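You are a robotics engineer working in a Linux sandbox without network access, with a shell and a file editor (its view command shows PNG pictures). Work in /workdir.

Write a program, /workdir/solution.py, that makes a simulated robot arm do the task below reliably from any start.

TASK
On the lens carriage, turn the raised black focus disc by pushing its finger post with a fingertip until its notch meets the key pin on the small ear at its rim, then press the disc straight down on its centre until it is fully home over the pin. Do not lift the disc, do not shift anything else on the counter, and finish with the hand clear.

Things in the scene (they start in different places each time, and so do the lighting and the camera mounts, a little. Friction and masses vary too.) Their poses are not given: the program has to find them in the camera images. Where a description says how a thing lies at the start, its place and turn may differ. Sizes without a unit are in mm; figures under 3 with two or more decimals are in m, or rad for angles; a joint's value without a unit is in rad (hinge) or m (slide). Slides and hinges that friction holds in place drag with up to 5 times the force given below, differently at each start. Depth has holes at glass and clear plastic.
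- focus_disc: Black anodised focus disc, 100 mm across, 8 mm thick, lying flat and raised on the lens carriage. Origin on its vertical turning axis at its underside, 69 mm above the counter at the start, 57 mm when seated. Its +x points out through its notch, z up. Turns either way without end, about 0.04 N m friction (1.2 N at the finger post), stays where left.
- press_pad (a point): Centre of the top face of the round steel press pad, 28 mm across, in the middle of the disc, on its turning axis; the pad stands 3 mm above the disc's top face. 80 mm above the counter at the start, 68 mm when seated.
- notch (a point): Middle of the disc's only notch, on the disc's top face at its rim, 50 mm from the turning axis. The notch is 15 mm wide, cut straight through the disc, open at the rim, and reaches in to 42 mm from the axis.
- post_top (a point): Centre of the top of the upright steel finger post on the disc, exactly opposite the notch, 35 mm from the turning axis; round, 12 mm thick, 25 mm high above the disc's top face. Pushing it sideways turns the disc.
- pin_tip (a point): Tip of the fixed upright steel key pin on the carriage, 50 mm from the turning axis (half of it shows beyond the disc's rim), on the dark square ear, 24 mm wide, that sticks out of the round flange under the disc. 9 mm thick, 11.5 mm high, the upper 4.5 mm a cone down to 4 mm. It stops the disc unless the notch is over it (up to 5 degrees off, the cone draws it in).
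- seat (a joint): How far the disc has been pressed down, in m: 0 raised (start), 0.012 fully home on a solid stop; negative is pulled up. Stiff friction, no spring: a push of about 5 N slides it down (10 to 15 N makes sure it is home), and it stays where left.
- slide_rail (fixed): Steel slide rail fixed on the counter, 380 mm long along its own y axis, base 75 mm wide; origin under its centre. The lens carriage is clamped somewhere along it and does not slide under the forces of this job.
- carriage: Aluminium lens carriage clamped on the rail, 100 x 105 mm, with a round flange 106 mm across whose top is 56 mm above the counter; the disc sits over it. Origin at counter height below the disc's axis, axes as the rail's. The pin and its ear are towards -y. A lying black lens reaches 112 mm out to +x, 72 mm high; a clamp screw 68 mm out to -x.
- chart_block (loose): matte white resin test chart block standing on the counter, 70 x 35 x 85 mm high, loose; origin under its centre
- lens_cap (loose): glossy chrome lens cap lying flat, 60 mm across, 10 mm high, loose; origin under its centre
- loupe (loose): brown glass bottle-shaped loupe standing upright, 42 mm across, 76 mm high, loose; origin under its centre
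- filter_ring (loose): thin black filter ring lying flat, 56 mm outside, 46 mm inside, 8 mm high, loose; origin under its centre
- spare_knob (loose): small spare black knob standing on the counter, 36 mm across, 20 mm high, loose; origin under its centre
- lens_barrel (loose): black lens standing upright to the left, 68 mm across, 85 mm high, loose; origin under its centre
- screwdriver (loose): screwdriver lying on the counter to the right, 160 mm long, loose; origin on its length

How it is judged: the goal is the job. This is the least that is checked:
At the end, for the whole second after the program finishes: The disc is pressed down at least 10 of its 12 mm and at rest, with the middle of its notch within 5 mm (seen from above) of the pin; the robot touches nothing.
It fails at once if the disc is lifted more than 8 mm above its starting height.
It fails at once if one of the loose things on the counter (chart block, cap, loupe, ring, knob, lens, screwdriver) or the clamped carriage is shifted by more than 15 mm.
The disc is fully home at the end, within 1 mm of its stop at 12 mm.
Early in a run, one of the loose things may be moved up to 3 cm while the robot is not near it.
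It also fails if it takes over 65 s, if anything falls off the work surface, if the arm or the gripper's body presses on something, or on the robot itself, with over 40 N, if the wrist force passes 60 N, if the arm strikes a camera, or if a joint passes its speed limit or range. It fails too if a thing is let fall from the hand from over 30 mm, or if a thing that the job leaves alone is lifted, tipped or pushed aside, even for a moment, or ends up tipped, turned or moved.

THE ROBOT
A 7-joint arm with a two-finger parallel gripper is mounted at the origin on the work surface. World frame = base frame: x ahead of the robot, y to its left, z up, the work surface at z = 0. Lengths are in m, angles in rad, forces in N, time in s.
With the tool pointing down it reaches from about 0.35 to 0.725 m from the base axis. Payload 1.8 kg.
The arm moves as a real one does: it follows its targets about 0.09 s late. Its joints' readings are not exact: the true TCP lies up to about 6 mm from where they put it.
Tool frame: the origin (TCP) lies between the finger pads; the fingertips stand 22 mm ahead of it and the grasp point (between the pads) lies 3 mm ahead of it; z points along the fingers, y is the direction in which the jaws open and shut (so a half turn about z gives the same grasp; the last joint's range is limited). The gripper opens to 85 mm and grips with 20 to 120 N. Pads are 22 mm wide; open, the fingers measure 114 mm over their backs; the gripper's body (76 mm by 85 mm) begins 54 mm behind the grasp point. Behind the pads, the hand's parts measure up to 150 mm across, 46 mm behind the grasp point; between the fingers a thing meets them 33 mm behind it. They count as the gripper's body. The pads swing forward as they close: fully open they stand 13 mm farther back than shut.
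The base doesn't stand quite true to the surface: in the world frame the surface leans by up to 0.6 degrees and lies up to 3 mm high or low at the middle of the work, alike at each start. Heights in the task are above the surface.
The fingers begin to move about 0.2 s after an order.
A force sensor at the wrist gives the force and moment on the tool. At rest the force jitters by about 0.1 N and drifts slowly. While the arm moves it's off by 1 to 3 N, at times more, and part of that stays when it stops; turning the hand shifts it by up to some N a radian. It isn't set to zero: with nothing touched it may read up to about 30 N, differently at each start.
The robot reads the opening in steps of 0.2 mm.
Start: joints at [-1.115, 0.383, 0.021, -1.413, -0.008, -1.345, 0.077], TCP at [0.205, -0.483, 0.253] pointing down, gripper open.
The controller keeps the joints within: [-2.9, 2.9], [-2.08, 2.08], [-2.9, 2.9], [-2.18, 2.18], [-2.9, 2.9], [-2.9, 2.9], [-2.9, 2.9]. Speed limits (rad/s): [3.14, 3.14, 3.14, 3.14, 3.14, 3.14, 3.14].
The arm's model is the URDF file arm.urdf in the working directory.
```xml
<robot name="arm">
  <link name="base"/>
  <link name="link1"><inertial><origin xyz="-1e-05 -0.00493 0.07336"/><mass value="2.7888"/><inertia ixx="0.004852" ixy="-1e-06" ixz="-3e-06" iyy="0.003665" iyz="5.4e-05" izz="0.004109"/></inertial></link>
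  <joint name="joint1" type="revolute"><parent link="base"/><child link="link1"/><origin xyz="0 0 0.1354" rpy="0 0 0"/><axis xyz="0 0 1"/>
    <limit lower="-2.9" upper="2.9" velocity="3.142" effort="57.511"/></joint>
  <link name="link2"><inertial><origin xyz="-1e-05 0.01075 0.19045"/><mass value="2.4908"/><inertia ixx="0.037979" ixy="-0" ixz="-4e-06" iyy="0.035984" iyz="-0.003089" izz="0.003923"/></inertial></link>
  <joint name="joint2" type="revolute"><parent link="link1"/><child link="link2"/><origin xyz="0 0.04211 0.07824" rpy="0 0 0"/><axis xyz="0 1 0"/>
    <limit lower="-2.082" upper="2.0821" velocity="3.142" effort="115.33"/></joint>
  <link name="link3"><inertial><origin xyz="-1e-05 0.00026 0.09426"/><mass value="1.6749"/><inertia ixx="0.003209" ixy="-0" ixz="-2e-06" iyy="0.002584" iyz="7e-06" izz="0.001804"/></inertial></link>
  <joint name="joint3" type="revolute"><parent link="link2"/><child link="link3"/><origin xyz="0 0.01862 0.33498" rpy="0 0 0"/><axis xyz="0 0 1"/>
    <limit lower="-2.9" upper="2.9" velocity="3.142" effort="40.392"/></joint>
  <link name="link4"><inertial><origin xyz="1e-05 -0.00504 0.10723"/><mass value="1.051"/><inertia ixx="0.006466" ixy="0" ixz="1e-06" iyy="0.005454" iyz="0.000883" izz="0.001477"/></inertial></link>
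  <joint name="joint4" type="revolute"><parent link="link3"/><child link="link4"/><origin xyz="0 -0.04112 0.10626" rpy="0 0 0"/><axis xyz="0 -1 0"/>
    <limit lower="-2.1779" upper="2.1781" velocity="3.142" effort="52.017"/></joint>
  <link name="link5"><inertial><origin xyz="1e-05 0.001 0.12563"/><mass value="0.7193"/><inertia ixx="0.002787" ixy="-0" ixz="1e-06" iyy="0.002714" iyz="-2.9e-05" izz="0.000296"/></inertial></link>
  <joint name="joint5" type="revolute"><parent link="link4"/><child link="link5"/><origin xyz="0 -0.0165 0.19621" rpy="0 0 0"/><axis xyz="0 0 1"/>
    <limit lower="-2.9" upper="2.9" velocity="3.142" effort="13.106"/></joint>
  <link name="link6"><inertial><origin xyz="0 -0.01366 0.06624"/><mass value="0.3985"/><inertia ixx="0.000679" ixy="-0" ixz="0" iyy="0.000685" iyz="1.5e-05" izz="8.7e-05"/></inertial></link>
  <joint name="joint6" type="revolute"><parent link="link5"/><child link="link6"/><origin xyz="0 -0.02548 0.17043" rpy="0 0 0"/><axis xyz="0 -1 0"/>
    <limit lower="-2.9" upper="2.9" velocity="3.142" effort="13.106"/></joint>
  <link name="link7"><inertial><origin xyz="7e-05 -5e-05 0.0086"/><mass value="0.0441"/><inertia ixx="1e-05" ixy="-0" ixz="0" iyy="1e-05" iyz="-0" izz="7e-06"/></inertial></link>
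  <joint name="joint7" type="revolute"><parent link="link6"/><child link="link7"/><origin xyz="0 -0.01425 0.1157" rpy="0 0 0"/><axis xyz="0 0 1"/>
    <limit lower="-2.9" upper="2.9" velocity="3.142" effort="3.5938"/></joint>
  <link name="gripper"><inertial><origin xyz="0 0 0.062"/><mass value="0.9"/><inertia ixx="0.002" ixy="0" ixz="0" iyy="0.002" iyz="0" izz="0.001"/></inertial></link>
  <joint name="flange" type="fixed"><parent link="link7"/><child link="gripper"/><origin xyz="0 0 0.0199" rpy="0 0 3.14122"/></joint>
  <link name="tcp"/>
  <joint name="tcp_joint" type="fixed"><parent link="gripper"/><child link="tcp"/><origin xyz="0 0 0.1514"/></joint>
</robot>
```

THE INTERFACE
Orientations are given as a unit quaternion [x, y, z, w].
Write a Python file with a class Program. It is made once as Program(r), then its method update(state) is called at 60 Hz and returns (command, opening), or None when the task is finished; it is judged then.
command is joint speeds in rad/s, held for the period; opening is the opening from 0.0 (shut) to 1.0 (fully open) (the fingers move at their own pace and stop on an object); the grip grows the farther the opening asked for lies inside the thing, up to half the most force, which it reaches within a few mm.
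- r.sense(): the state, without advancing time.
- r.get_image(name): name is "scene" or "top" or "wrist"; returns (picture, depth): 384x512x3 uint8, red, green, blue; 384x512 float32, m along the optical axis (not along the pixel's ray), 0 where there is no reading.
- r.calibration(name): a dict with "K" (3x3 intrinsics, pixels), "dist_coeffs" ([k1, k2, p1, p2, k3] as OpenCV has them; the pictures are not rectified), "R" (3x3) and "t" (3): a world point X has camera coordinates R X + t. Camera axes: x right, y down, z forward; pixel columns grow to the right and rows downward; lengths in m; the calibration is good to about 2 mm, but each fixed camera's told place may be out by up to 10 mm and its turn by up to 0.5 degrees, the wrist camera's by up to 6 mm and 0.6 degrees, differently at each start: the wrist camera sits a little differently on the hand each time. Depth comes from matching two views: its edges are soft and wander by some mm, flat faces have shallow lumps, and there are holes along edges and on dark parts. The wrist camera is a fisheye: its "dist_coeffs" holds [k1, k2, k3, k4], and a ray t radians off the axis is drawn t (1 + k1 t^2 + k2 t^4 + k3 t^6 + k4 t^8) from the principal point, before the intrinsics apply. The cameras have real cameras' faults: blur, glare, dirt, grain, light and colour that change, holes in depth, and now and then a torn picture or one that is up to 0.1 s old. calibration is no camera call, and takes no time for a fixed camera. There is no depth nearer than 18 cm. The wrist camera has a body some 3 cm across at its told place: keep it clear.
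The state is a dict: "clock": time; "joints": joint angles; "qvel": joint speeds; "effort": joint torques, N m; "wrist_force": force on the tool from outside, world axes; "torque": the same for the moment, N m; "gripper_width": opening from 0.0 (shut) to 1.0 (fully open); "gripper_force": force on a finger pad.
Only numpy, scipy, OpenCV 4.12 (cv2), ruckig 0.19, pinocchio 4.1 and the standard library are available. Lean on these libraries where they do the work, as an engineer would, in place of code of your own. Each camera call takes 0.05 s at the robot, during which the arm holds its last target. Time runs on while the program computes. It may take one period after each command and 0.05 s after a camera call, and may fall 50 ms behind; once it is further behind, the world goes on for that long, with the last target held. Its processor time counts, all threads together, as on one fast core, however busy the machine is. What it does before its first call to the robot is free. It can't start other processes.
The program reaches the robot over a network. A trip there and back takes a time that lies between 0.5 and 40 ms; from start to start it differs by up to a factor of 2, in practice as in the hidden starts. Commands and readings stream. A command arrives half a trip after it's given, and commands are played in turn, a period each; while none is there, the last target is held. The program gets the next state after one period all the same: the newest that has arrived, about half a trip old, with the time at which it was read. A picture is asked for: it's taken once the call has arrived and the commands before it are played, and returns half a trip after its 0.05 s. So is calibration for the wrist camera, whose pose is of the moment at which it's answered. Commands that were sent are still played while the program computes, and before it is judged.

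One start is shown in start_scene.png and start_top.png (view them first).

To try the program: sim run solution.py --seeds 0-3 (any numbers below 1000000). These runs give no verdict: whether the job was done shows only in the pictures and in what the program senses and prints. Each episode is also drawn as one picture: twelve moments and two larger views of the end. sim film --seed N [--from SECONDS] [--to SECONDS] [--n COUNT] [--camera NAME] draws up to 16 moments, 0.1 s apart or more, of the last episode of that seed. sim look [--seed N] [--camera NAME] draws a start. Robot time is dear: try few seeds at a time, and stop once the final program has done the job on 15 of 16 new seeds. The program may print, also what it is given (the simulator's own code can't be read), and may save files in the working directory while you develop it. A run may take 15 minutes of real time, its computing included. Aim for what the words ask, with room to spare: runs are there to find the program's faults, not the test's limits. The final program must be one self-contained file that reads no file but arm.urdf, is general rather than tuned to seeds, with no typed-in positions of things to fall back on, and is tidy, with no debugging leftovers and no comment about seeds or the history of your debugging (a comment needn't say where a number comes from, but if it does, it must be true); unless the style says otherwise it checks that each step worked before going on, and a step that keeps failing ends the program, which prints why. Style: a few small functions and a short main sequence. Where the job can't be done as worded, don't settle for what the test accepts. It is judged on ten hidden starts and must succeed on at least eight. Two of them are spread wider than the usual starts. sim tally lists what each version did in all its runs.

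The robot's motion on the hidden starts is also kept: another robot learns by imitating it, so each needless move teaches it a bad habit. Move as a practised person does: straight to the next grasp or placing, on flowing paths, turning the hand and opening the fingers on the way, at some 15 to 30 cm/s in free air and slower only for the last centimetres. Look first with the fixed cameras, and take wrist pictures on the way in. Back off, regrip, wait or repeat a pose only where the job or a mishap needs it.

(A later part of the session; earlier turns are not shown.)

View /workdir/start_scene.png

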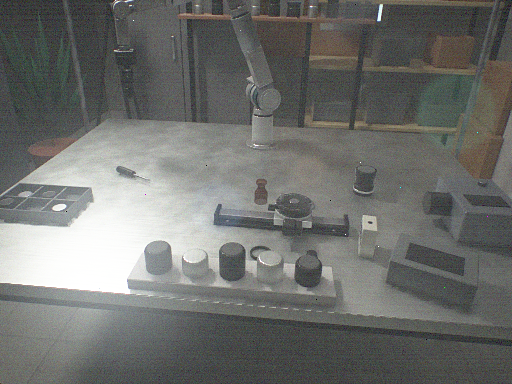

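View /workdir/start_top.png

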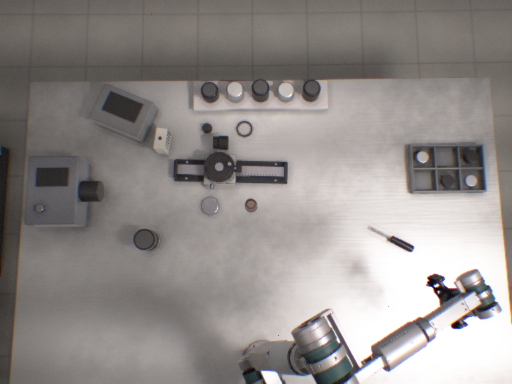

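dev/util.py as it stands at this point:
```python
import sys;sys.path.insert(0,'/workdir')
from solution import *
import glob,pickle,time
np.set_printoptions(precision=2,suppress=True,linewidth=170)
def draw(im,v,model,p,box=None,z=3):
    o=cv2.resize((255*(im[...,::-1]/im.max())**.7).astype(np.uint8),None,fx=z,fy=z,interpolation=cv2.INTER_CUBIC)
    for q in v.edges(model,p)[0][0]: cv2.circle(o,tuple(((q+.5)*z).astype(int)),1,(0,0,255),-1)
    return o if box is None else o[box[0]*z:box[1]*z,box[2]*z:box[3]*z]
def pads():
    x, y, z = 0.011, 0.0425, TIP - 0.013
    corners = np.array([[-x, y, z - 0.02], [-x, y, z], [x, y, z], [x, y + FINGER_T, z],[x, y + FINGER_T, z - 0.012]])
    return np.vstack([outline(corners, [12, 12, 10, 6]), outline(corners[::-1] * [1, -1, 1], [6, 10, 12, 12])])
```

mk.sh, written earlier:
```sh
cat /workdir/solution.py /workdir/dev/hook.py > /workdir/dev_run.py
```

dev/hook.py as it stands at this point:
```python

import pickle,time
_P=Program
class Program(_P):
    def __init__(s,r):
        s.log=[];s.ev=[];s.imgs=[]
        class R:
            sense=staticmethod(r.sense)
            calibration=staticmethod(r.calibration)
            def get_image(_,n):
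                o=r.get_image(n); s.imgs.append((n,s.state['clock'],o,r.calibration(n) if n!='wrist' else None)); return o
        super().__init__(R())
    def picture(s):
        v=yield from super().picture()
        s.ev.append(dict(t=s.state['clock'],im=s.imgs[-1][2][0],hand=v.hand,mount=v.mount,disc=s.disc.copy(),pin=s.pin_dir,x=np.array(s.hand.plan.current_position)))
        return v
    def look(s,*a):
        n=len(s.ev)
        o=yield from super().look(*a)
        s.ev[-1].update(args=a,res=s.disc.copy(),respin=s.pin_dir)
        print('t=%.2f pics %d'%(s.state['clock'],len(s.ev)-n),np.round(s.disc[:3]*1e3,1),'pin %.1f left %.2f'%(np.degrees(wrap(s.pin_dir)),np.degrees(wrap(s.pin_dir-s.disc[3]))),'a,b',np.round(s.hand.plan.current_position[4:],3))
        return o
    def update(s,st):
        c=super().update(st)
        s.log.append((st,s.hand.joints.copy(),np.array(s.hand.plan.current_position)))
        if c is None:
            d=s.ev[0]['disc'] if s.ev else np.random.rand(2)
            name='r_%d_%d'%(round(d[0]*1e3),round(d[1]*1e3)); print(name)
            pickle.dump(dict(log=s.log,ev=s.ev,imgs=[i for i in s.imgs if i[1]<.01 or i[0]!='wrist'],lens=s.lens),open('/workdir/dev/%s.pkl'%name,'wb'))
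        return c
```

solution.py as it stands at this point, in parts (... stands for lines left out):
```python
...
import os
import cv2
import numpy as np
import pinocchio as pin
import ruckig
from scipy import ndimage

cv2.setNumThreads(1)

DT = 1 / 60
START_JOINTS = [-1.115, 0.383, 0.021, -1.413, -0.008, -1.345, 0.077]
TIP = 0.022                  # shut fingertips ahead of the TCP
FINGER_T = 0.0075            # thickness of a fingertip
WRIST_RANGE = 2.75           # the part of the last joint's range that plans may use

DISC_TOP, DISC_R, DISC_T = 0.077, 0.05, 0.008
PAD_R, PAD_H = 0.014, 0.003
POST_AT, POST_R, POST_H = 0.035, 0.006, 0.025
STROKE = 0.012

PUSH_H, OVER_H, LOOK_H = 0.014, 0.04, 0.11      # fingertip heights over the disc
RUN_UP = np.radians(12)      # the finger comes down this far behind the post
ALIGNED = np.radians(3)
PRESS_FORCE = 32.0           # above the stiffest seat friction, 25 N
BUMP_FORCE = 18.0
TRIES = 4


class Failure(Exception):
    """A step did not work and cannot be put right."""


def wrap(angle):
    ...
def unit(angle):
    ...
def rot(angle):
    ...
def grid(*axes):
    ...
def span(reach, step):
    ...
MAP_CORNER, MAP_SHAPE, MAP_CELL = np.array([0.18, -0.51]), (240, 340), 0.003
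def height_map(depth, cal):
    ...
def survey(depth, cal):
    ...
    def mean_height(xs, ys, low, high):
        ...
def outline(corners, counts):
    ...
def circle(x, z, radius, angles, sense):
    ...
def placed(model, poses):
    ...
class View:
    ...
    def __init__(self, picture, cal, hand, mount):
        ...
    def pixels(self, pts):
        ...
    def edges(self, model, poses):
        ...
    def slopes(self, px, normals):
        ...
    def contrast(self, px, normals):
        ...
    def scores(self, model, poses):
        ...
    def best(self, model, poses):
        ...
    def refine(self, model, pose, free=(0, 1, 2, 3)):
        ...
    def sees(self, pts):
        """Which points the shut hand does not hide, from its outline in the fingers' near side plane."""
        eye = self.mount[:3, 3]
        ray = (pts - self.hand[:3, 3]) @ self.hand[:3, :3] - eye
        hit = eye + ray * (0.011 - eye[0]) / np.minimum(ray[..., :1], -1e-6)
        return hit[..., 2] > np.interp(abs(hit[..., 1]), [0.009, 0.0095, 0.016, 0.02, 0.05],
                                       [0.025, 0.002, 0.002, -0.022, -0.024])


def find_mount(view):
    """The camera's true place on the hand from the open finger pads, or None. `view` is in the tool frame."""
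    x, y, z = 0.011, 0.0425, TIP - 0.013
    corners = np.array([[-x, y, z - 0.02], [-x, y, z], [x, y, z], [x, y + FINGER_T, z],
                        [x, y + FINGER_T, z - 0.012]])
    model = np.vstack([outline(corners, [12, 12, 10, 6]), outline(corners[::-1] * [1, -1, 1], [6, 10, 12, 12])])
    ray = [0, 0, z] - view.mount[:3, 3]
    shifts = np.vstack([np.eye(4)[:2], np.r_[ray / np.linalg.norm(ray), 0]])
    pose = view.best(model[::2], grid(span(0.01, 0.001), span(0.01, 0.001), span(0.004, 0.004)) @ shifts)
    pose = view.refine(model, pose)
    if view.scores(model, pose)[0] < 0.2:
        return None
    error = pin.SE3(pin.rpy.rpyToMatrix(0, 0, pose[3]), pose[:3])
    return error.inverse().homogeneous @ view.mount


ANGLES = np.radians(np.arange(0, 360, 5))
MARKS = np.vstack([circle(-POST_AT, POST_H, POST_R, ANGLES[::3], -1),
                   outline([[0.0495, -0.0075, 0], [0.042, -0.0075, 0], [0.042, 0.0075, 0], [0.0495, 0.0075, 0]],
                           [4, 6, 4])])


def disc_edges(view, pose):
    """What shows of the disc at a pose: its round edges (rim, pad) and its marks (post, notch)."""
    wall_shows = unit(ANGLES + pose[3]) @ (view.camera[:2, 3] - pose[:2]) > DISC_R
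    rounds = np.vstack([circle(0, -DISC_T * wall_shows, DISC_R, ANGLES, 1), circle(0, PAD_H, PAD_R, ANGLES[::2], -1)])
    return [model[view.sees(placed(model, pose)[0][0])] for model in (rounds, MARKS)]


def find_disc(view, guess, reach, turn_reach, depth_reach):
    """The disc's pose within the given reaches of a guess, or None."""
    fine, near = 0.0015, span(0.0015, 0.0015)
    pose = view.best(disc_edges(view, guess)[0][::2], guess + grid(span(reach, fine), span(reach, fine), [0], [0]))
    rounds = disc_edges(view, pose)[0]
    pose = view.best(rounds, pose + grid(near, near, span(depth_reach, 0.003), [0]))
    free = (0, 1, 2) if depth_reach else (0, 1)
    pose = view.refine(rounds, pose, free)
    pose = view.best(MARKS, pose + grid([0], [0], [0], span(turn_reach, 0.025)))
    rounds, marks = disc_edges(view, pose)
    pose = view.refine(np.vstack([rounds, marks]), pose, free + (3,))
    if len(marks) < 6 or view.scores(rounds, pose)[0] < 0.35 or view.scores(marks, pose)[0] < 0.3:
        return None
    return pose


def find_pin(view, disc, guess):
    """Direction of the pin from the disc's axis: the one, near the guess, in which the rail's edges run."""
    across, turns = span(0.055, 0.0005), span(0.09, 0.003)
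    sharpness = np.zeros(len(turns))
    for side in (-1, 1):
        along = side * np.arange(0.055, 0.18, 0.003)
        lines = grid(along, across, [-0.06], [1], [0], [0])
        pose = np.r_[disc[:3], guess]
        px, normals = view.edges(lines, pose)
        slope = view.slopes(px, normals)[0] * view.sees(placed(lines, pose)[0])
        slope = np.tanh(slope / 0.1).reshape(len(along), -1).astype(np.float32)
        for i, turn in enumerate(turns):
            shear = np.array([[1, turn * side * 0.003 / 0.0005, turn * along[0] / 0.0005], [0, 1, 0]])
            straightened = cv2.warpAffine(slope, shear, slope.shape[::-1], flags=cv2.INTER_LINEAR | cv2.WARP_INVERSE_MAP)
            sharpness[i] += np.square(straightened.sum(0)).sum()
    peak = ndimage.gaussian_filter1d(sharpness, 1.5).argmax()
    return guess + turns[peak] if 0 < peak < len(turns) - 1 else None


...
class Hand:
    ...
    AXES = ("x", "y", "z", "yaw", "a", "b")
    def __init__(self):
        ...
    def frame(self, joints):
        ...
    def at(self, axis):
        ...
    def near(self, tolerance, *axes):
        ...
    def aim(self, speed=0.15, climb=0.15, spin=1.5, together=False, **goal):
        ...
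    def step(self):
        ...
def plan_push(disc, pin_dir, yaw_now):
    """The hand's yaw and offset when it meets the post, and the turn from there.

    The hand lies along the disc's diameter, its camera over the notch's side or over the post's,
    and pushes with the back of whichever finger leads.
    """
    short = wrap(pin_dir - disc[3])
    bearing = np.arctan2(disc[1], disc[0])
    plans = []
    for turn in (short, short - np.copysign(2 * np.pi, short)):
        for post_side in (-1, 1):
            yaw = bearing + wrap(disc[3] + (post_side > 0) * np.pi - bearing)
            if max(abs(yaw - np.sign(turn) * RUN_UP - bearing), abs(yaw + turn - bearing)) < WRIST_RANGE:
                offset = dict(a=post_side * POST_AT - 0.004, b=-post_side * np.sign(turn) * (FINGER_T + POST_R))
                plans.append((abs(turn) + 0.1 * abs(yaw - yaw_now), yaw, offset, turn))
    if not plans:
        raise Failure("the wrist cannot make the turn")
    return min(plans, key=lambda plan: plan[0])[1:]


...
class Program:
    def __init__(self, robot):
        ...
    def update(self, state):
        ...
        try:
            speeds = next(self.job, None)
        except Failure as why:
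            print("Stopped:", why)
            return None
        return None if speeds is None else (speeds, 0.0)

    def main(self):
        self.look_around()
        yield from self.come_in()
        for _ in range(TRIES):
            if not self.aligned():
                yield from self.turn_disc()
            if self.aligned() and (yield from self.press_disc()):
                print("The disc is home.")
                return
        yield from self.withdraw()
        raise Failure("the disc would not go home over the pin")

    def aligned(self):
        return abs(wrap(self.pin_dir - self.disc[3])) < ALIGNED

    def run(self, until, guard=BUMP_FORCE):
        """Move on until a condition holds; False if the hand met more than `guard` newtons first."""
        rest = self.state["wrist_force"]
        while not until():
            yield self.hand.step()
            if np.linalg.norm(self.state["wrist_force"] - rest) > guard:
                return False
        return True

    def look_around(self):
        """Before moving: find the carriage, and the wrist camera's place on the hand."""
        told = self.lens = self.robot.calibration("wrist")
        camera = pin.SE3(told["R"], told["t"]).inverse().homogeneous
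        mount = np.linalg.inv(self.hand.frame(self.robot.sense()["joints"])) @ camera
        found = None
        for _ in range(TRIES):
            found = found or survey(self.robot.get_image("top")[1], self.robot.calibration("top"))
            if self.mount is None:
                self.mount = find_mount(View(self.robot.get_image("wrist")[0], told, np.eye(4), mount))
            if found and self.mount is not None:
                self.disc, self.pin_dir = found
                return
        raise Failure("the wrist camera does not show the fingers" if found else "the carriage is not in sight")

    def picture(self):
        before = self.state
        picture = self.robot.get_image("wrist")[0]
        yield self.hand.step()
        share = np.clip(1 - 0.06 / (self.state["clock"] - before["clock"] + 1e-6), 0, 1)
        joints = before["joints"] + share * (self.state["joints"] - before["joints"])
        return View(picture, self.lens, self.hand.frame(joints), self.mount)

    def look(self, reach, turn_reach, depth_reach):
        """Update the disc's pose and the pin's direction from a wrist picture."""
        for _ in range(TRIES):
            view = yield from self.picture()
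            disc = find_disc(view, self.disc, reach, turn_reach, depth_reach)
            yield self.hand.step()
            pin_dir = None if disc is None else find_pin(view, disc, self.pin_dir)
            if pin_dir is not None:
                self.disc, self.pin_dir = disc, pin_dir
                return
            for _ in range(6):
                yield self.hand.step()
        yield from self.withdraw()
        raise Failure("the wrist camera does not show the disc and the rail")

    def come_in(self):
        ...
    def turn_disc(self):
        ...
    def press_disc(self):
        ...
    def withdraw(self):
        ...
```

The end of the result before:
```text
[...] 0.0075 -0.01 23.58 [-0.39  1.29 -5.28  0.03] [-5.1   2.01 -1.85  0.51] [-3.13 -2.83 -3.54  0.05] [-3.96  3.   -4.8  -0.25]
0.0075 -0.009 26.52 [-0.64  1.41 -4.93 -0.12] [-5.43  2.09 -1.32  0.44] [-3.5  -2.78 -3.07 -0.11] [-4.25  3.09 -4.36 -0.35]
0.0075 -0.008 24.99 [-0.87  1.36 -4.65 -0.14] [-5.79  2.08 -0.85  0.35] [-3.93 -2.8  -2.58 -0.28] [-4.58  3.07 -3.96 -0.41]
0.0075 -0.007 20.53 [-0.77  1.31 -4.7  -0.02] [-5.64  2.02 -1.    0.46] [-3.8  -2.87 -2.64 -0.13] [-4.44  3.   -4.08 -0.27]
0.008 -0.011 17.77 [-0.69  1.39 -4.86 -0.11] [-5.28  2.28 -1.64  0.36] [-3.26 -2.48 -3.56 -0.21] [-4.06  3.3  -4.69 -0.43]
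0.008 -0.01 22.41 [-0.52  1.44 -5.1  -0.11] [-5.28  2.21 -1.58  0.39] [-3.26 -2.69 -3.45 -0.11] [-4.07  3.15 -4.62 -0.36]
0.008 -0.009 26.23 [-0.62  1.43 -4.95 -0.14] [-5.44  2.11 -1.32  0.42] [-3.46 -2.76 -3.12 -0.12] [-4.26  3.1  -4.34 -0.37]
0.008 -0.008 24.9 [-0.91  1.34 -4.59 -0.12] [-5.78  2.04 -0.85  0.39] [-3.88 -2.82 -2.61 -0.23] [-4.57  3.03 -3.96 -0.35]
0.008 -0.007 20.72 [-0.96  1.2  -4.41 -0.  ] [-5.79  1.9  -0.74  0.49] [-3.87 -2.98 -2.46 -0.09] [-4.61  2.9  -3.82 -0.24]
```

```bash
cd /workdir; python3 - <<'E'
s=open('solution.py').read()
a=s.index("    x, y, z = 0.011, 0.0425");b=s.index("    ray = [0, 0, z]")
s=s[:a]+'''    near, far, y, z = 0.011, -0.009, 0.0425, TIP - 0.013
    corners = np.array([[near, y + FINGER_T, z - 0.012], [near, y + FINGER_T, z], [near, y, z], [far, y, z],
                        [far, y, z - 0.02]])
    model = np.vstack([outline(corners, [6, 10, 12, 12]), outline(corners[::-1] * [1, -1, 1], [12, 12, 10, 6])])
'''+s[b:]
s=s.replace("span(0.004, 0.004)) @","span(0.006, 0.003)) @").replace("pose)[0] < 0.2:","pose)[0] < 0.45:")
open('solution.py','w').write(s)
E
sh dev/mk.sh; sim run dev_run.py --seeds 0-3
```

```text
seed 0: ran (18.2 s, 0.06 s of it while the program computed)
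  peaks (forces smoothed over 0.04 s; joint_speed as a share of its limit): {'wrist_N': 2.69, 'joint_speed': 0.45}
  printed:
    t=3.05 pics 1 [550.8  13.2  67.1] pin -113.3 left 66.11 a,b [ 0.01  -0.014]
    t=6.58 pics 1 [550.3  12.2  71.6] pin -113.9 left -9.68 a,b [ 0. -0.]
    t=9.74 pics 1 [550.5  12.4  71.7] pin -113.7 left 5.27 a,b [-0.  0.]
    t=12.78 pics 1 [550.4  12.4  71.4] pin -113.7 left -9.91 a,b [-0. -0.]
    t=15.92 pics 1 [550.3  12.2  71.3] pin -113.7 left 4.34 a,b [-0.  0.]
    Stopped: the disc would not go home over the pin
    r_556_13
seed 1: ran (11.19 s, 0.07 s of it while the program computed)
  peaks (forces smoothed over 0.04 s; joint_speed as a share of its limit): {'wrist_N': 2.51, 'joint_speed': 0.55}
  printed:
    t=3.44 pics 1 [487.1  92.1  71.6] pin -52.2 left -158.01 a,b [-0.039 -0.013]
    Stopped: the wrist camera does not show the disc and the rail
    r_478_110
seed 2: ran (18.91 s, 0.05 s of it while the program computed)
  peaks (forces smoothed over 0.04 s; joint_speed as a share of its limit): {'wrist_N': 2.49, 'joint_speed': 0.51}
  printed:
    t=3.23 pics 1 [536.5  63.6  71.1] pin -89.5 left 115.56 a,b [ 0.01  -0.014]
    t=7.33 pics 1 [536.3  64.4  72.3] pin -89.1 left -9.03 a,b [ 0. -0.]
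    t=10.45 pics 1 [536.4  63.2  72.4] pin -89.1 left 5.89 a,b [-0.  0.]
    t=13.50 pics 1 [536.4  64.6  72. ] pin -89.3 left -9.65 a,b [-0. -0.]
    t=16.62 pics 1 [536.3  63.2  72.4] pin -89.1 left 4.32 a,b [-0.  0.]
    Stopped: the disc would not go home over the pin
    r_548_68
seed 3: ran (14.35 s, 0.06 s of it while the program computed)
  peaks (forces smoothed over 0.04 s; joint_speed as a share of its limit): {'wrist_N': 2.72, 'joint_speed': 0.57}
  printed:
    t=2.60 pics 1 [ 491.6 -101.5   70.7] pin -104.5 left -161.12 a,b [-0.039 -0.014]
    t=7.82 pics 3 [ 492.  -101.7   71.6] pin -104.5 left 23.41 a,b [ 0. -0.]
    Stopped: the wrist camera does not show the disc and the rail
    r_490_-106
seed 0 drawn, picture: /workdir/pics/film_12_0.png
seed 1 drawn, picture: /workdir/pics/film_12_1.png
seed 2 drawn, picture: /workdir/pics/film_12_2.png
seed 3 drawn, picture: /workdir/pics/film_12_3.png
4 run
```

```bash
cd /workdir; cat > dev/t7.py <<'E'
from util import *
rows=[]
for f in sys.argv[1:]:
    d=pickle.load(open('dev/%s.pkl'%f,'rb'));row=[]
    for e in d['ev'][:4]:
        v=View(e['im'],d['lens'],e['hand'],e['mount'])
        yaw=np.arctan2(e['hand'][1,0],e['hand'][0,0])
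        if 'res' in e: p=e['res']
        else:
            g=e['disc'].copy();g[3]=(yaw+(e['x'][4]>0)*np.pi) if abs(e['x'][4])>.02 else e['pin']
            p=find_disc(v,g,.0045,.6,0 if e['x'][4]>0 else .006)
            print(f,g*[1e3,1e3,1e3,57.3],None if p is None else p*[1e3,1e3,1e3,57.3],e['hand'][:3,3]*1e3,e['x']*1e3)
            if p is None:p=g
        row.append(draw(e['im'],v,np.vstack(disc_edges(v,p)),p,(50,310,100,340),2))
    while len(row)<4: row.append(row[0]*0)
    rows.append(np.hstack(row))
cv2.imwrite('dev/o.png',np.vstack(rows))
E
python3 dev/t7.py r_556_13 r_478_110 r_548_68 r_490_-106
```

View /workdir/dev/o.png

```text
r_556_13 [550.79  13.24  67.1  217.17] [547.46  13.02  67.1  221.08] [583.22  16.56 101.5 ] [550.79  13.24  81.1  796.51  31.   -13.5 ]
r_478_110 [487.08  92.05  71.62 -24.09] [488.49  92.45  73.39 -24.23] [443.17  90.65 105.44] [ 487.08   92.05   85.62 -550.16  -39.    -13.5 ]
r_478_110 [487.08  92.05  71.62 -52.21] None [487.19  93.15 107.24] [ 487.08   92.05   85.62 -911.12    0.     -0.  ]
r_478_110 [487.08  92.05  71.62 -52.21] None [487.16  91.61 107.33] [ 487.08   92.05   85.62 -911.12    0.     -0.  ]
r_548_68 [536.53  63.58  71.06 241.35] [535.49  64.23  71.06 244.34] [564.44  80.17 104.51] [ 536.53   63.58   85.06 1213.13   31.    -13.5 ]
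r_490_-106 [ 491.6  -101.55   70.71  -75.71] [ 492.3  -102.34   72.14  -75.96] [463.07 -68.24 104.4 ] [  491.6   -101.55    84.71 -1455.59   -39.     -13.5 ]
r_490_-106 [ 491.6  -101.55   70.71  255.5 ] [ 492.21 -101.12   70.71  231.36] [ 491.85 -100.58  106.68] [  491.6   -101.55    84.71 -1824.14     0.      -0.  ]
r_490_-106 [ 491.6  -101.55   70.71  255.5 ] [ 492.22 -101.45   70.71  231.64] [ 491.7  -100.72  106.53] [  491.6   -101.55    84.71 -1824.14     0.      -0.  ]
```

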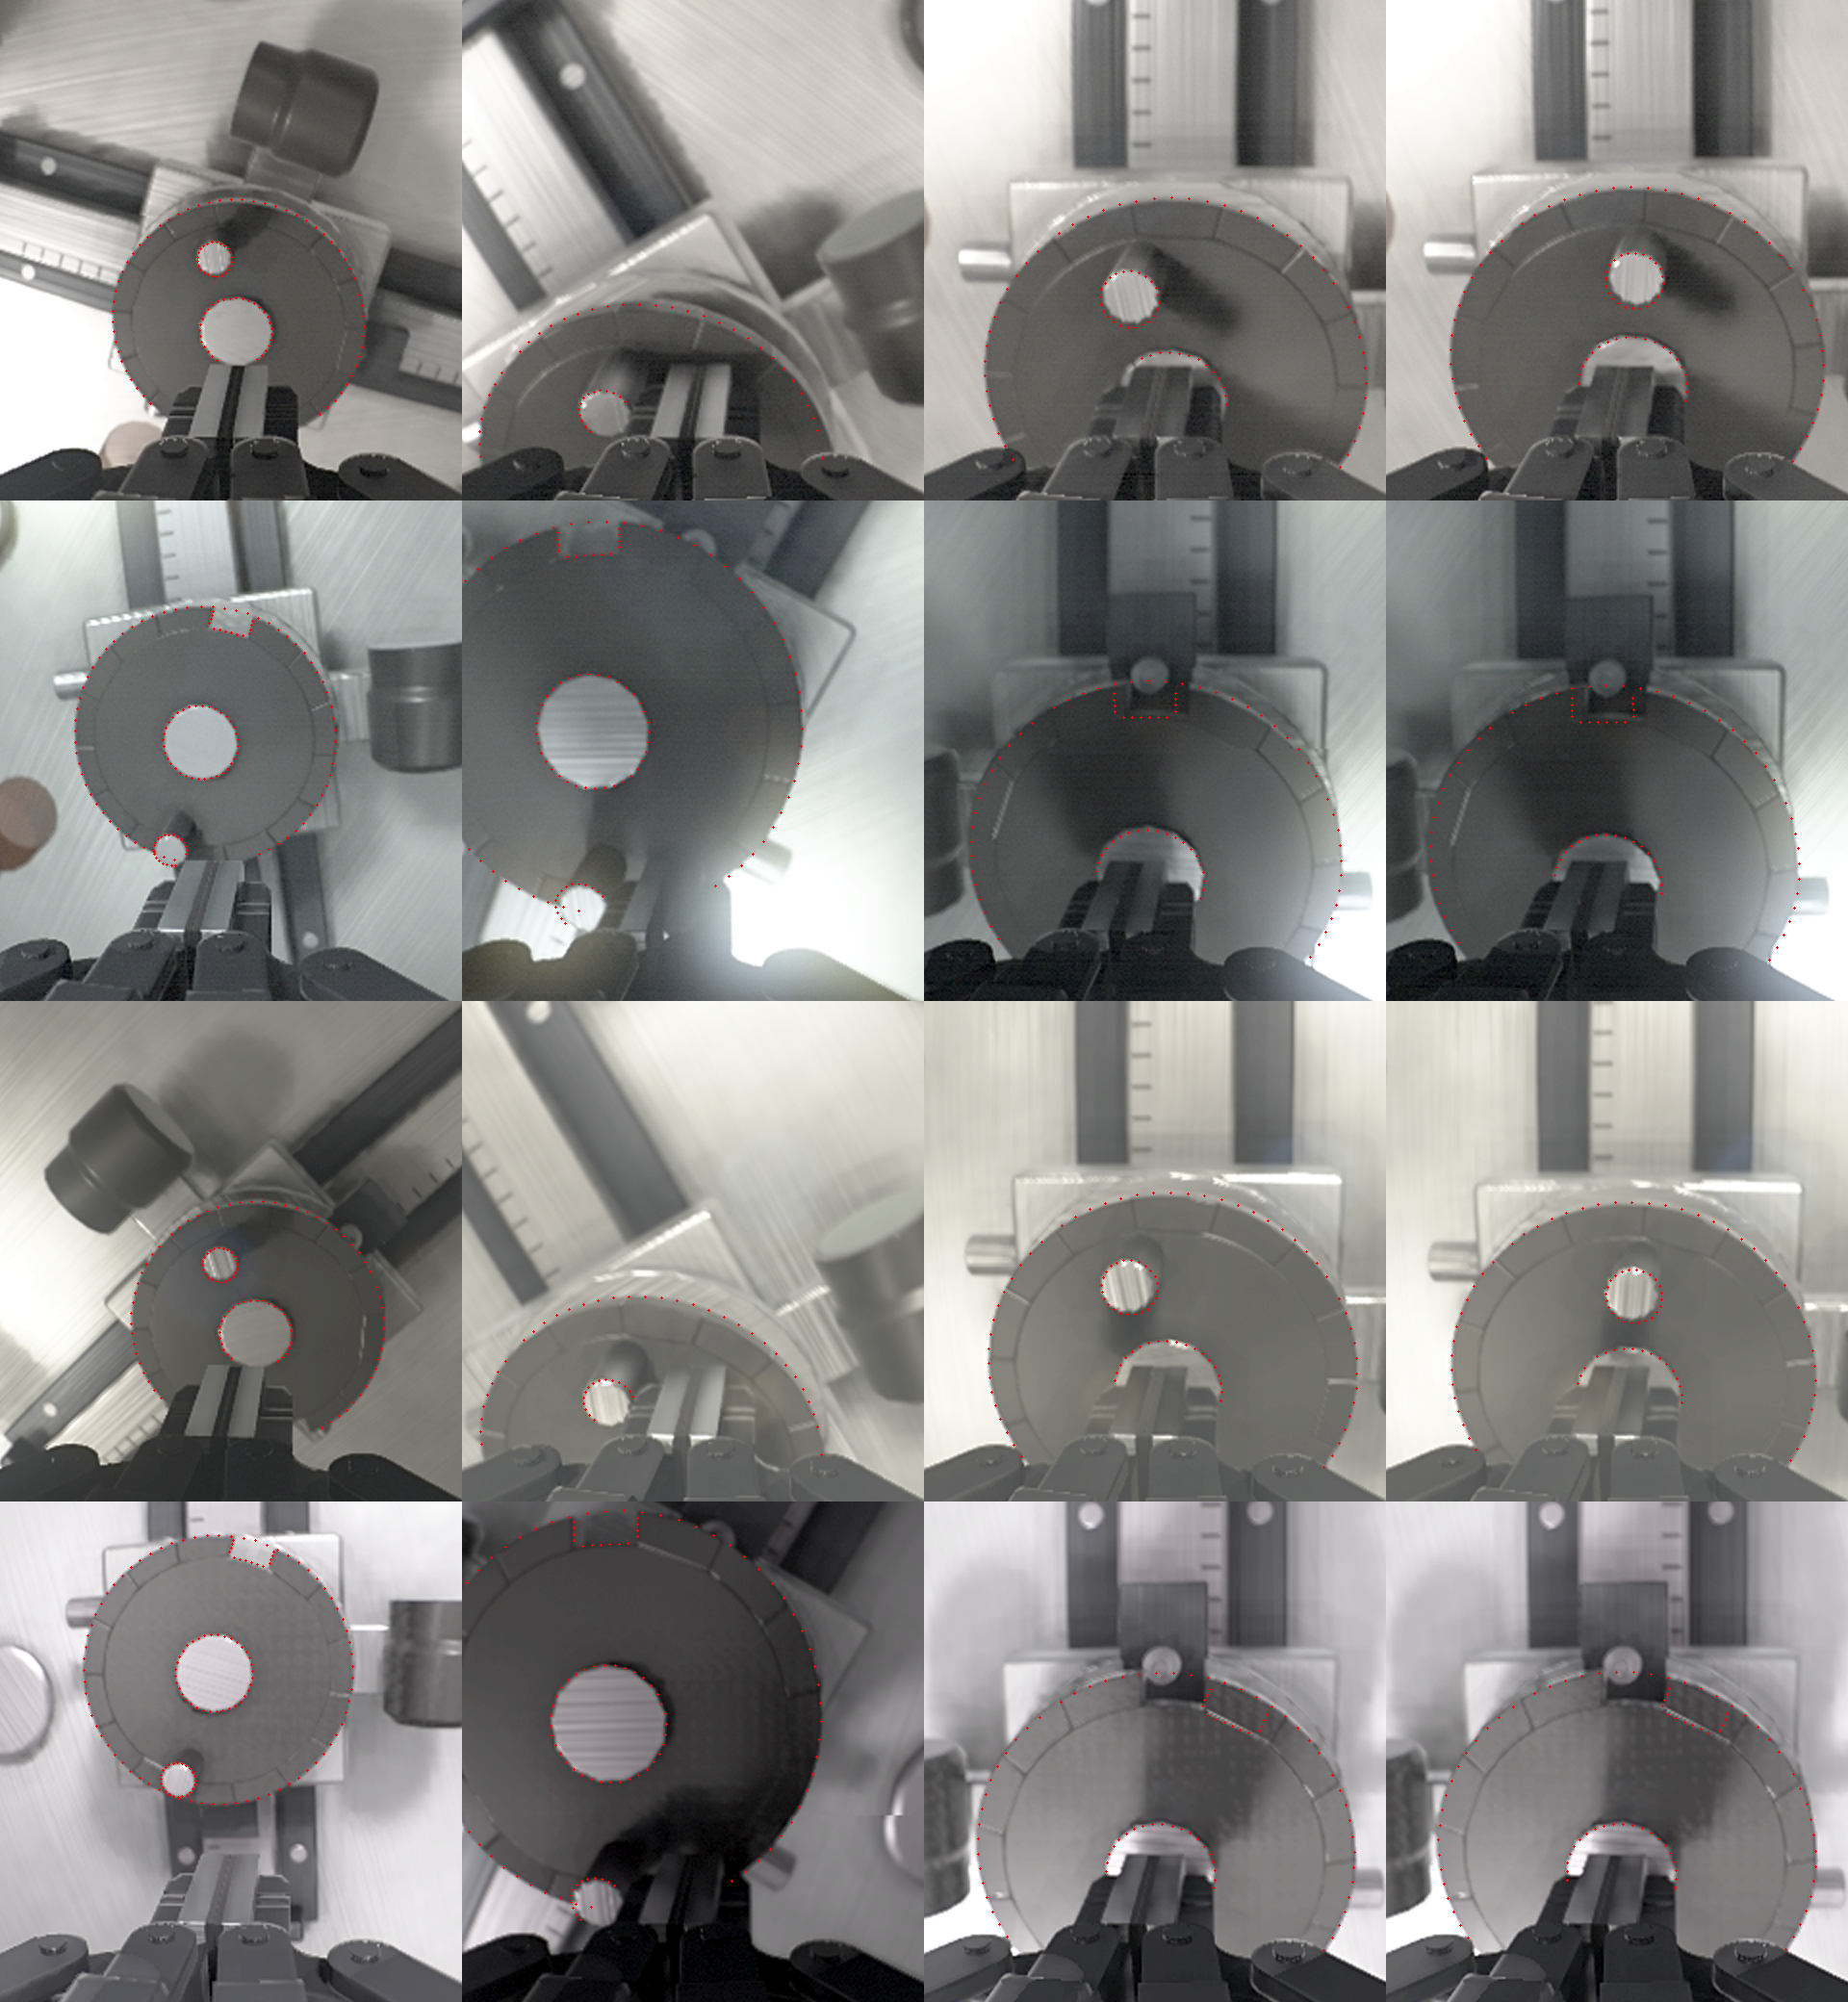

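```bash
cd /workdir; cat > dev/t8.py <<'E'
from util import *
import solution as S
rows=[]
for f in sys.argv[1:]:
    d=pickle.load(open('dev/%s.pkl'%f,'rb'));row=[]
    for k,e in enumerate(d['ev'][:5]):
        v=View(e['im'],d['lens'],e['hand'],e['mount'])
        yaw=np.arctan2(e['hand'][1,0],e['hand'][0,0])
        g=e.get('res',e['disc']).copy()
        if 'res' not in e and abs(e['x'][4])>.02: g[3]=(yaw+(e['x'][4]>0)*np.pi)
        o=[]
        for T in (.008,0):
            S.DISC_T=T
            p=find_disc(v,g,.0045,.3,.009)
            o.append(None if p is None else np.r_[p*[1e3,1e3,1e3,57.3],v.scores(disc_edges(v,p)[0],p)])
        print(f,k,(e['x'][4:]*1e3).round(),*o)
    e=d['ev'][1];v=View(e['im'],d['lens'],np.eye(4),e['mount'])
    ys=span(.04,.002); m=np.c_[ys*0+.011,ys,np.interp(abs(ys),[0.009, 0.0095, 0.016, 0.02, 0.05],[0.025, 0.002, 0.002, -0.022, -0.024]),ys*0,ys*0+1,ys*0]
    rows.append(draw(e['im'],v,m,np.zeros(4),(210,310,130,300),5))
cv2.imwrite('dev/o.png',np.vstack([np.hstack(rows[:2]),np.hstack(rows[2:])]))
E
python3 dev/t8.py r_556_13 r_478_110 r_548_68 r_490_-106
```

View /workdir/dev/o.png

```text
r_556_13 0 [ 10. -14.] [550.77  13.26  67.04 180.55   0.71] [551.18  13.    67.94 180.93   0.77]
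r_556_13 1 [ 31. -14.] None [551.08  12.67  71.19 222.79   0.73]
r_556_13 2 [ 0. -0.] [550.33  12.17  71.57 255.84   0.7 ] [550.79  12.67  72.1  256.62   0.73]
r_556_13 3 [-0.  0.] [550.5   12.39  71.71 241.07   0.76] [550.84  12.73  72.09 241.31   0.77]
r_556_13 4 [-0. -0.] [550.36  12.38  71.37 256.18   0.75] [550.84  12.81  72.14 256.8    0.79]
r_478_110 0 [-39. -13.] [487.07  92.05  71.59 105.78   0.7 ] [487.17  92.27  72.05 105.9    0.71]
r_478_110 1 [-39. -13.] [488.49  92.45  73.39 -24.23   0.69] [488.49  92.45  73.39 -24.23   0.69]
r_478_110 2 [ 0. -0.] None None
r_478_110 3 [ 0. -0.] None [487.96  91.62  73.63 -56.59   0.68]
r_478_110 4 [ 0. -0.] None None
r_548_68 0 [ 10. -14.] [536.53  63.58  71.07 154.97   0.65] [536.69  63.37  71.43 154.87   0.71]
r_548_68 1 [ 31. -14.] [535.06  64.12  70.14 244.32   0.65] [536.51  64.59  72.28 244.92   0.67]
r_548_68 2 [ 0. -0.] [536.26  64.37  72.32 -80.12   0.66] [536.28  64.53  72.42 -80.14   0.73]
r_548_68 3 [-0.  0.] [536.35  63.01  72.37 -94.92   0.72] [536.44  63.75  72.5  -94.79   0.75]
r_548_68 4 [-0. -0.] [536.4   64.64  71.99 -79.67   0.71] [536.43  64.96  72.15 -79.48   0.75]
r_490_-106 0 [-39. -14.] [ 491.6  -101.55   70.71   56.61    0.72] [ 491.6  -101.55   70.71   56.61    0.72]
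r_490_-106 1 [-39. -14.] [ 492.3  -102.34   72.14  -75.96    0.73] [ 492.3  -102.34   72.14  -75.96    0.73]
r_490_-106 2 [ 0. -0.] [ 492.11 -101.41   71.53  236.29    0.64] [ 491.86 -101.97   72.11  250.7     0.65]
r_490_-106 3 [ 0. -0.] None [ 491.84 -102.17   72.13  240.32    0.61]
r_490_-106 4 [ 0. -0.] None None
```

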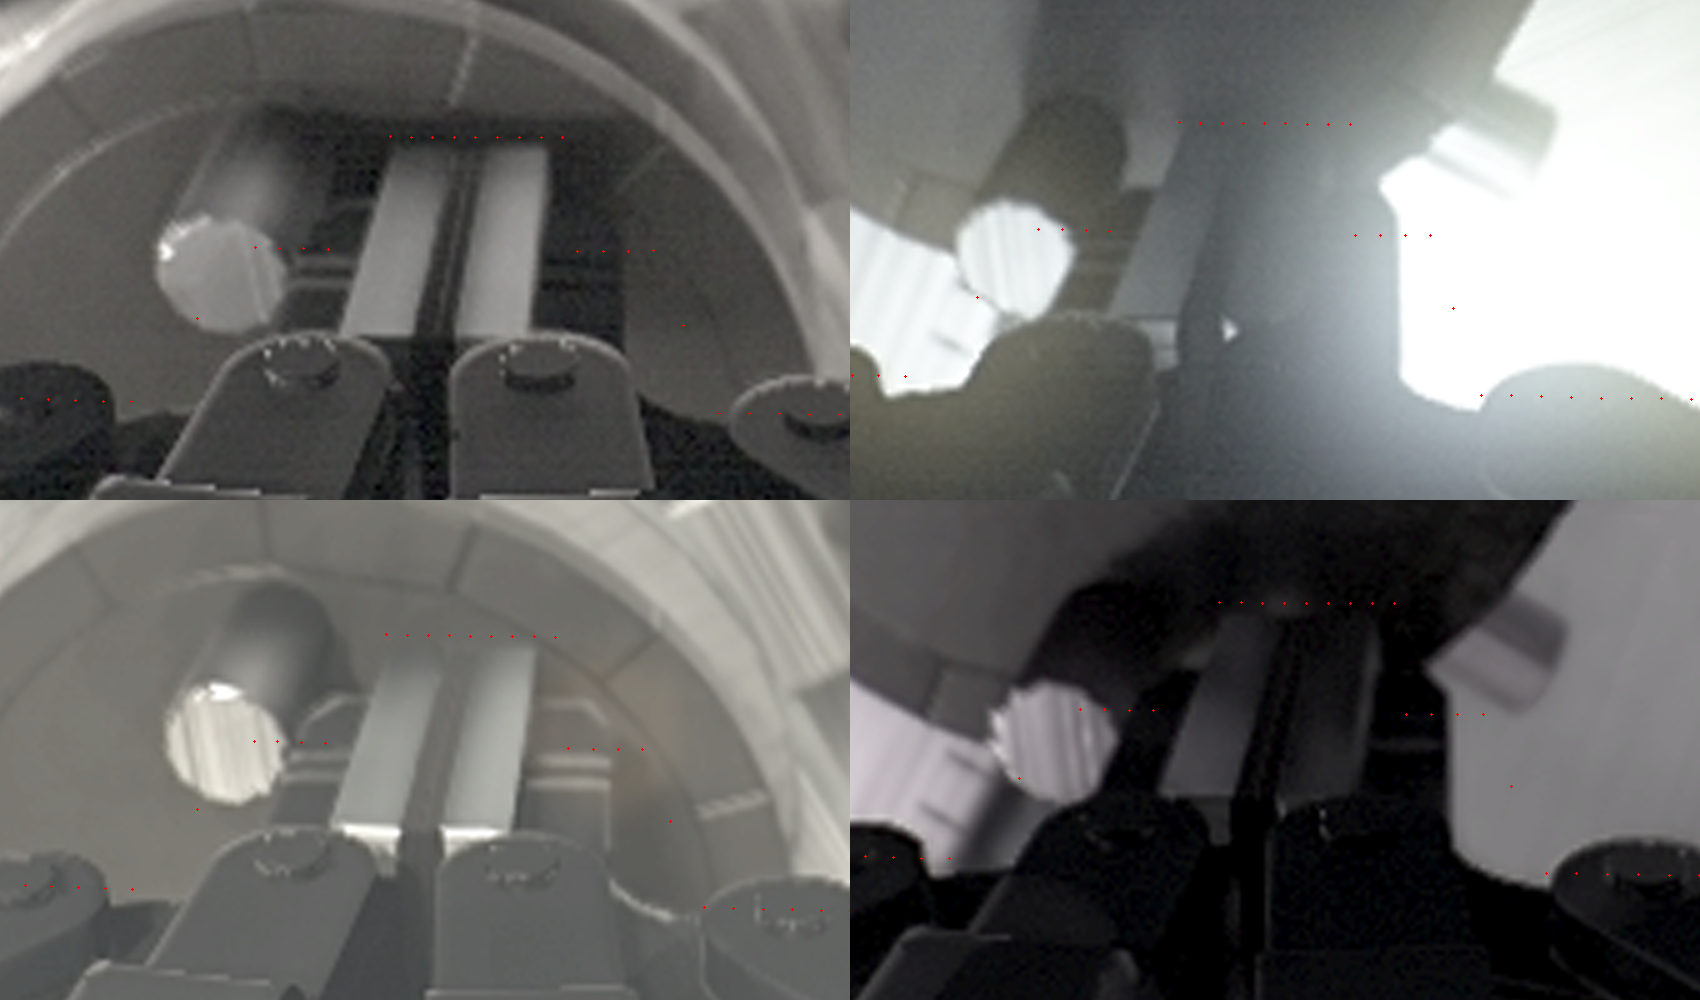

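```bash
cd /workdir; python3 - <<'E'
s=open('solution.py').read()
def rep(a,b):
    global s
    assert s.count(a)==1,a
    s=s.replace(a,b)
def between(a,b,new):
    global s
    i=s.index(a);j=s.index(b,i) if b else len(s)
    s=s[:i]+new+s[j:]
rep("FINGER_T = 0.0075            # thickness of a fingertip\n","FINGER_T = 0.0125            # from the seam of the shut fingers to the back that meets the post\n")
rep("DISC_TOP, DISC_R, DISC_T = 0.077, 0.05, 0.008","DISC_TOP, DISC_R = 0.077, 0.05")
rep("ALIGNED = np.radians(3)\n","SHORT = np.radians(4)        # a push that has not been checked by eye stops this far short\nNUDGE, ALIGNED = np.radians([2, 3.5])\n")
rep("BUMP_FORCE = 18.0\n","")
rep("near, far, y, z = 0.011, -0.009, 0.0425, TIP - 0.013","near, far, inner, outer, z = 0.011, -0.009, 0.0425, 0.05, TIP - 0.013")
between("    corners = np.array([[near","    model = np","    corners = np.array([[near, outer, z - 0.012], [near, outer, z], [near, inner, z], [far, inner, z],\n                        [far, inner, z - 0.02]])\n")
between("        return hit[..., 2] >","\n\ndef find_mount","        return hit[..., 2] > np.interp(abs(hit[..., 1]), [0.009, 0.0095, 0.015, 0.016], [0.025, 0.013, 0.013, -0.018])\n")
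between("ANGLES =","def find_pin",'''ANGLES = np.radians(np.arange(0, 360, 5))
ROUNDS = np.vstack([circle(0, 0, DISC_R, ANGLES, 1), circle(0, PAD_H, PAD_R, ANGLES[::2], -1)])
POST = circle(-POST_AT, POST_H, POST_R, ANGLES[::2], -1)
NOTCH = outline([[0.0495, -0.0075, 0], [0.042, -0.0075, 0], [0.042, 0.0075, 0], [0.0495, 0.0075, 0]], [4, 6, 4])


def find_axis(view, guess, reach):
    """The guessed pose moved onto the disc's rim and pad, or None."""
    wide, near = span(reach, 0.0015), span(0.0015, 0.0015)
    pose = view.best(view.unhidden(ROUNDS, guess)[::2], guess + grid(wide, wide, [0], [0]))
    rounds = view.unhidden(ROUNDS, pose)
    pose = view.best(rounds, pose + grid(near, near, span(0.012, 0.003), [0]))
    pose = view.refine(rounds, pose, free=(0, 1, 2))
    return pose if view.scores(rounds, pose)[0] > 0.4 else None


def find_disc(view, guess, reach, turn_reach):
    """The disc's whole pose within the given reaches of a guess, or None."""
    pose = find_axis(view, guess, reach)
    if pose is None:
        return None
    pose = view.best(np.vstack([POST, NOTCH]), pose + grid([0], [0], [0], span(turn_reach, 0.025)))
    pose = view.refine(np.vstack([view.unhidden(np.vstack([ROUNDS, NOTCH]), pose), POST]), pose)
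    return pose if view.scores(POST, pose)[0] > 0.35 else None


''')
rep('''

def find_mount''','''
    def unhidden(self, model, pose):
        return model[self.sees(placed(model, pose)[0][0])]


def find_mount''')
rep("post_side * POST_AT - 0.004","post_side * POST_AT - 0.002")
between("    def main(self):","    def look_around",'''    def main(self):
        self.look_around()
        for _ in range(TRIES):
            yield from self.come_in()
            if (self.aligned() or (yield from self.turn_disc())) and (yield from self.press_disc()):
                print("The disc is home.")
                return
        yield from self.withdraw()
        raise Failure("the disc would not go home over the pin")

    def turn_left(self):
        return wrap(self.pin_dir - self.disc[3])

    def aligned(self):
        return abs(self.turn_left()) < ALIGNED

    def run(self, until, guard=np.inf):
        """Move on until a condition holds; False if the hand met more than `guard` newtons first."""
        rest = self.state["wrist_force"]
        while not until():
            yield self.hand.step()
            if np.linalg.norm(self.state["wrist_force"] - rest) > guard:
                return False
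        return True

''')
between("    def look(self",None,'''    def look(self, reach, turn_reach):
        """Update the disc's pose and the pin's direction from a wrist picture; False if none shows them."""
        for _ in range(TRIES):
            view = yield from self.picture()
            disc = find_disc(view, self.disc, reach, turn_reach)
            yield self.hand.step()
            pin_dir = None if disc is None else find_pin(view, disc, self.pin_dir)
            if pin_dir is not None:
                self.disc, self.pin_dir = disc, pin_dir
                return True
            for _ in range(6):
                yield self.hand.step()
        return False

    def come_in(self):
        """Swing in over the disc, and look at it on the way down."""
        hand, (x, y, z, _) = self.hand, self.disc
        hand.aim(z=max(hand.at("z"), z + LOOK_H))
        yield from self.run(lambda: hand.at("z") > z + OVER_H)
        yaw, offset, turn = plan_push(self.disc, self.pin_dir, hand.at("yaw"))
        hand.aim(x=x, y=y, z=z + LOOK_H, yaw=yaw - np.sign(turn) * RUN_UP, a=min(offset["a"], 0.01), b=offset["b"],
                 speed=0.26, spin=1.8, together=True)
        yield from self.run(lambda: hand.time_left < 0.3)
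        hand.aim(z=z + OVER_H + 0.005, speed=0.26, spin=1.8, climb=0.07)
        yield from self.run(lambda: hand.at("z") < z + LOOK_H - 0.028)
        if not (yield from self.look(0.03, np.pi)):
            raise Failure("the wrist camera does not show the disc and the rail")

    def turn_disc(self):
        """Come down behind the post and push it round; True if the notch then lies over the pin."""
        hand, (x, y, z, notch) = self.hand, self.disc
        yaw, offset, turn = plan_push(self.disc, self.pin_dir, hand.at("yaw"))
        way, goal = np.sign(turn), yaw + turn
        hand.aim(x=x, y=y, z=z + OVER_H, yaw=yaw - way * RUN_UP, climb=0.08, **offset)
        yield from self.run(lambda: hand.near(0.004, "x", "y", "yaw", "a", "b"))
        hand.aim(z=z + PUSH_H, climb=0.08)
        if not (yield from self.run(lambda: hand.near(0.005), guard=8)):
            return False
        hand.aim(yaw=goal - way * SHORT, spin=1.4, climb=0.08)
        if not (yield from self.run(lambda: hand.near(0.013, "yaw"), guard=20)):
            return False
        hand.aim(spin=0.6)
        if abs(turn) > 0.7:
            yield from self.steer(goal, notch - yaw)
        for _ in range(TRIES):
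            clear = yield from self.run(lambda: hand.time_left < -0.1, guard=20)
            self.disc[3] = hand.at("yaw") + notch - yaw
            if not (clear and (yield from self.look(0.0045, 0.3))):
                return False
            if way * self.turn_left() < NUDGE:
                break
            hand.aim(yaw=hand.at("yaw") + self.turn_left(), spin=0.4)
        return self.aligned()

    def steer(self, goal, notch_from_yaw):
        """While pushing: see where the axis is and where the post rides on the finger, and aim to suit."""
        view = yield from self.picture()
        yaw = np.arctan2(view.hand[1, 0], view.hand[0, 0])
        disc = find_disc(view, np.r_[self.disc[:3], yaw + notch_from_yaw], 0.0045, 0.3)
        if disc is not None:
            post = disc[:2] - POST_AT * unit(disc[3])
            self.hand.aim(x=disc[0], y=disc[1], yaw=goal, b=(view.hand[:2, 3] - post) @ unit(yaw + np.pi / 2),
                          speed=0.02, spin=0.6)

    def press_disc(self):
        """Slide in to the centre, press to a firm stop and withdraw; True if the disc went home."""
        hand, (x, y, z, _) = self.hand, self.disc
        hand.aim(b=hand.at("b") * 1.2)
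        yield from self.run(lambda: hand.near(0.003, "b"))
        hand.aim(a=0, speed=0.1)
        yield from self.run(lambda: abs(hand.at("a")) < 0.02)
        hand.aim(x=x, y=y, z=z + PUSH_H, b=0, speed=0.1, climb=0.08)
        yield from self.run(lambda: hand.near(0.004))
        rest, force, home = self.state["wrist_force"][2], 0, z + PAD_H - STROKE
        while force < PRESS_FORCE and hand.at("z") > home - 0.012:
            climb = min(np.interp(hand.at("z") - home, [0, 0.004, 0.015], [0.008, 0.015, 0.03]),
                        np.interp(force, [8, 20, PRESS_FORCE], [0.03, 0.008, 0.004]))
            hand.aim(z=home - 0.015, speed=0.1, climb=climb)
            yield hand.step()
            force = self.state["wrist_force"][2] - rest
        yield from self.withdraw()
        for _ in range(TRIES):
            disc = find_axis((yield from self.picture()), self.disc - [0, 0, STROKE / 2, 0], 0.0045)
            if disc is not None:
                return force >= PRESS_FORCE and z - disc[2] > 0.6 * STROKE
        raise Failure("the wrist camera does not show whether the disc is home")

    def withdraw(self):
        self.hand.aim(z=self.disc[2] + 0.08, yaw=self.hand.at("yaw"))
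        yield from self.run(lambda: self.hand.time_left < -0.1)
''')
open('solution.py','w').write(s)
h=open('dev/hook.py').read()
h=h.replace("    def update(s,st):",'''    def steer(s,*a):
        t0=np.array(s.hand.plan.target_position)
        yield from super().steer(*a)
        print('  steer',np.round((np.array(s.hand.plan.target_position)-t0)*[1e3,1e3,1e3,57.3,1e3,1e3],1),'b',round(s.hand.plan.target_position[5]*1e3,1))
    def press_disc(s):
        n=len(s.log);z=s.disc[2]
        o=yield from super().press_disc()
        e=s.ev[-1];v=View(e['im'],s.lens,e['hand'],e['mount']);p=find_axis(v,s.disc-[0,0,.006,0],.0045)
        L=s.log[n:];zz=np.array([s.hand.frame(l[0]['joints'])[2,3]-TIP for l in L])
        print('  press',o,'drop %.1f'%((z-p[2])*1e3),'lowest tip vs home %.1f'%((zz.min()-z-PAD_H+STROKE)*1e3),'dxy',np.round((p-s.disc)[:2]*1e3,1))
        e['res']=p
        return o
    def update(s,st):''')
open('dev/hook.py','w').write(h)
E
sh dev/mk.sh; sim run dev_run.py --seeds 0-3
```

```text
seed 0: ran (11.36 s, 0.06 s of it while the program computed)
  peaks (forces smoothed over 0.04 s; joint_speed as a share of its limit): {'wrist_N': 35.06, 'joint_speed': 0.46}
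  printed:
    t=3.05 pics 1 [551.2  13.   67.8] pin -113.3 left 65.79 a,b [ 0.01  -0.019]
      steer [-0.6  0.3  0.   4.   0.  -2.1] b -20.6
    t=5.89 pics 1 [550.6  13.   71.1] pin -113.7 left 1.78 a,b [ 0.033 -0.021]
      press True drop 11.5 lowest tip vs home 3.2 dxy [ 0.2 -0.2]
    The disc is home.
    r_556_13
seed 1: ran (16.81 s, 0.07 s of it while the program computed)
  peaks (forces smoothed over 0.04 s; joint_speed as a share of its limit): {'wrist_N': 36.06, 'joint_speed': 0.53}
  printed:
    t=3.44 pics 1 [487.1  92.3  72.1] pin -52.4 left -157.79 a,b [-0.037 -0.019]
      steer [ 1.4  0.2  0.  -4.   0.  -1.7] b -20.2
    t=7.38 pics 1 [488.2  91.9  73. ] pin -51.7 left -5.49 a,b [-0.037 -0.02 ]
    t=8.08 pics 1 [488.1  91.8  73.1] pin -51.9 left 7.01 a,b [-0.037 -0.02 ]
    t=9.65 pics 1 [488.   91.9  71.7] pin -52.4 left 6.25 a,b [-0.037  0.019]
    t=11.40 pics 1 [488.   91.6  73.1] pin -52.4 left 1.91 a,b [-0.037  0.019]
      press True drop 12.6 lowest tip vs home 1.9 dxy [0.4 0.4]
    The disc is home.
    r_478_110
seed 2: ran (21.2 s, 0.05 s of it while the program computed)
  peaks (forces smoothed over 0.04 s; joint_speed as a share of its limit): {'wrist_N': 35.05, 'joint_speed': 0.48}
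  printed:
    t=3.23 pics 1 [536.7  63.4  71.3] pin -89.5 left 115.68 a,b [ 0.01  -0.019]
      steer [-0.4  1.1  0.   4.   0.  -2.5] b -21.0
    t=6.87 pics 2 [535.9  64.3  71.5] pin -89.3 left 2.88 a,b [ 0.033 -0.021]
    t=7.88 pics 3 [535.2  64.2  66.2] pin -89.3 left -4.82 a,b [ 0.033 -0.021]
    t=9.41 pics 1 [537.1  63.4  68.8] pin -89.3 left -5.88 a,b [0.01  0.019]
    t=11.12 pics 1 [536.5  64.2  71.4] pin -89.3 left -6.04 a,b [0.033 0.019]
    t=11.84 pics 1 [536.2  64.5  71.7] pin -89.3 left 4.34 a,b [0.033 0.019]
    t=13.53 pics 1 [537.1  63.1  70.9] pin -89.3 left 4.49 a,b [ 0.01  -0.019]
    t=15.18 pics 1 [536.   64.3  71.4] pin -89.3 left 3.77 a,b [ 0.033 -0.019]
    t=15.83 pics 1 [536.   64.3  71.5] pin -89.3 left -0.15 a,b [ 0.033 -0.019]
      press True drop 11.9 lowest tip vs home 3.2 dxy [1.  0.2]
    The disc is home.
    r_548_68
seed 3: ran (17.18 s, 0.06 s of it while the program computed)
  peaks (forces smoothed over 0.04 s; joint_speed as a share of its limit): {'wrist_N': 35.36, 'joint_speed': 0.56}
  printed:
    t=2.60 pics 1 [ 491.5 -101.5   70.5] pin -104.5 left -161.17 a,b [-0.037 -0.019]
      steer [ 1.  -0.9  0.  -4.   0.  -1. ] b -19.5
    t=6.60 pics 1 [ 491.7 -102.3   71.8] pin -103.5 left -3.56 a,b [-0.037 -0.019]
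    t=7.93 pics 4 [ 491.7 -102.3   71.8] pin -103.5 left 4.59 a,b [-0.037 -0.019]
    t=9.48 pics 1 [ 492.1 -102.1   70.9] pin -104.7 left 5.45 a,b [-0.037  0.019]
    t=11.18 pics 1 [ 491.7 -102.2   71.9] pin -104.7 left 4.25 a,b [-0.037  0.019]
    t=11.85 pics 1 [ 491.8 -102.2   71.7] pin -104.7 left -0.80 a,b [-0.037  0.019]
      press True drop 12.2 lowest tip vs home 2.5 dxy [0.9 0. ]
    The disc is home.
    r_490_-106
seed 0 drawn, picture: /workdir/pics/film_16_0.png
seed 1 drawn, picture: /workdir/pics/film_16_1.png
seed 2 drawn, picture: /workdir/pics/film_16_2.png
seed 3 drawn, picture: /workdir/pics/film_16_3.png
4 run
```

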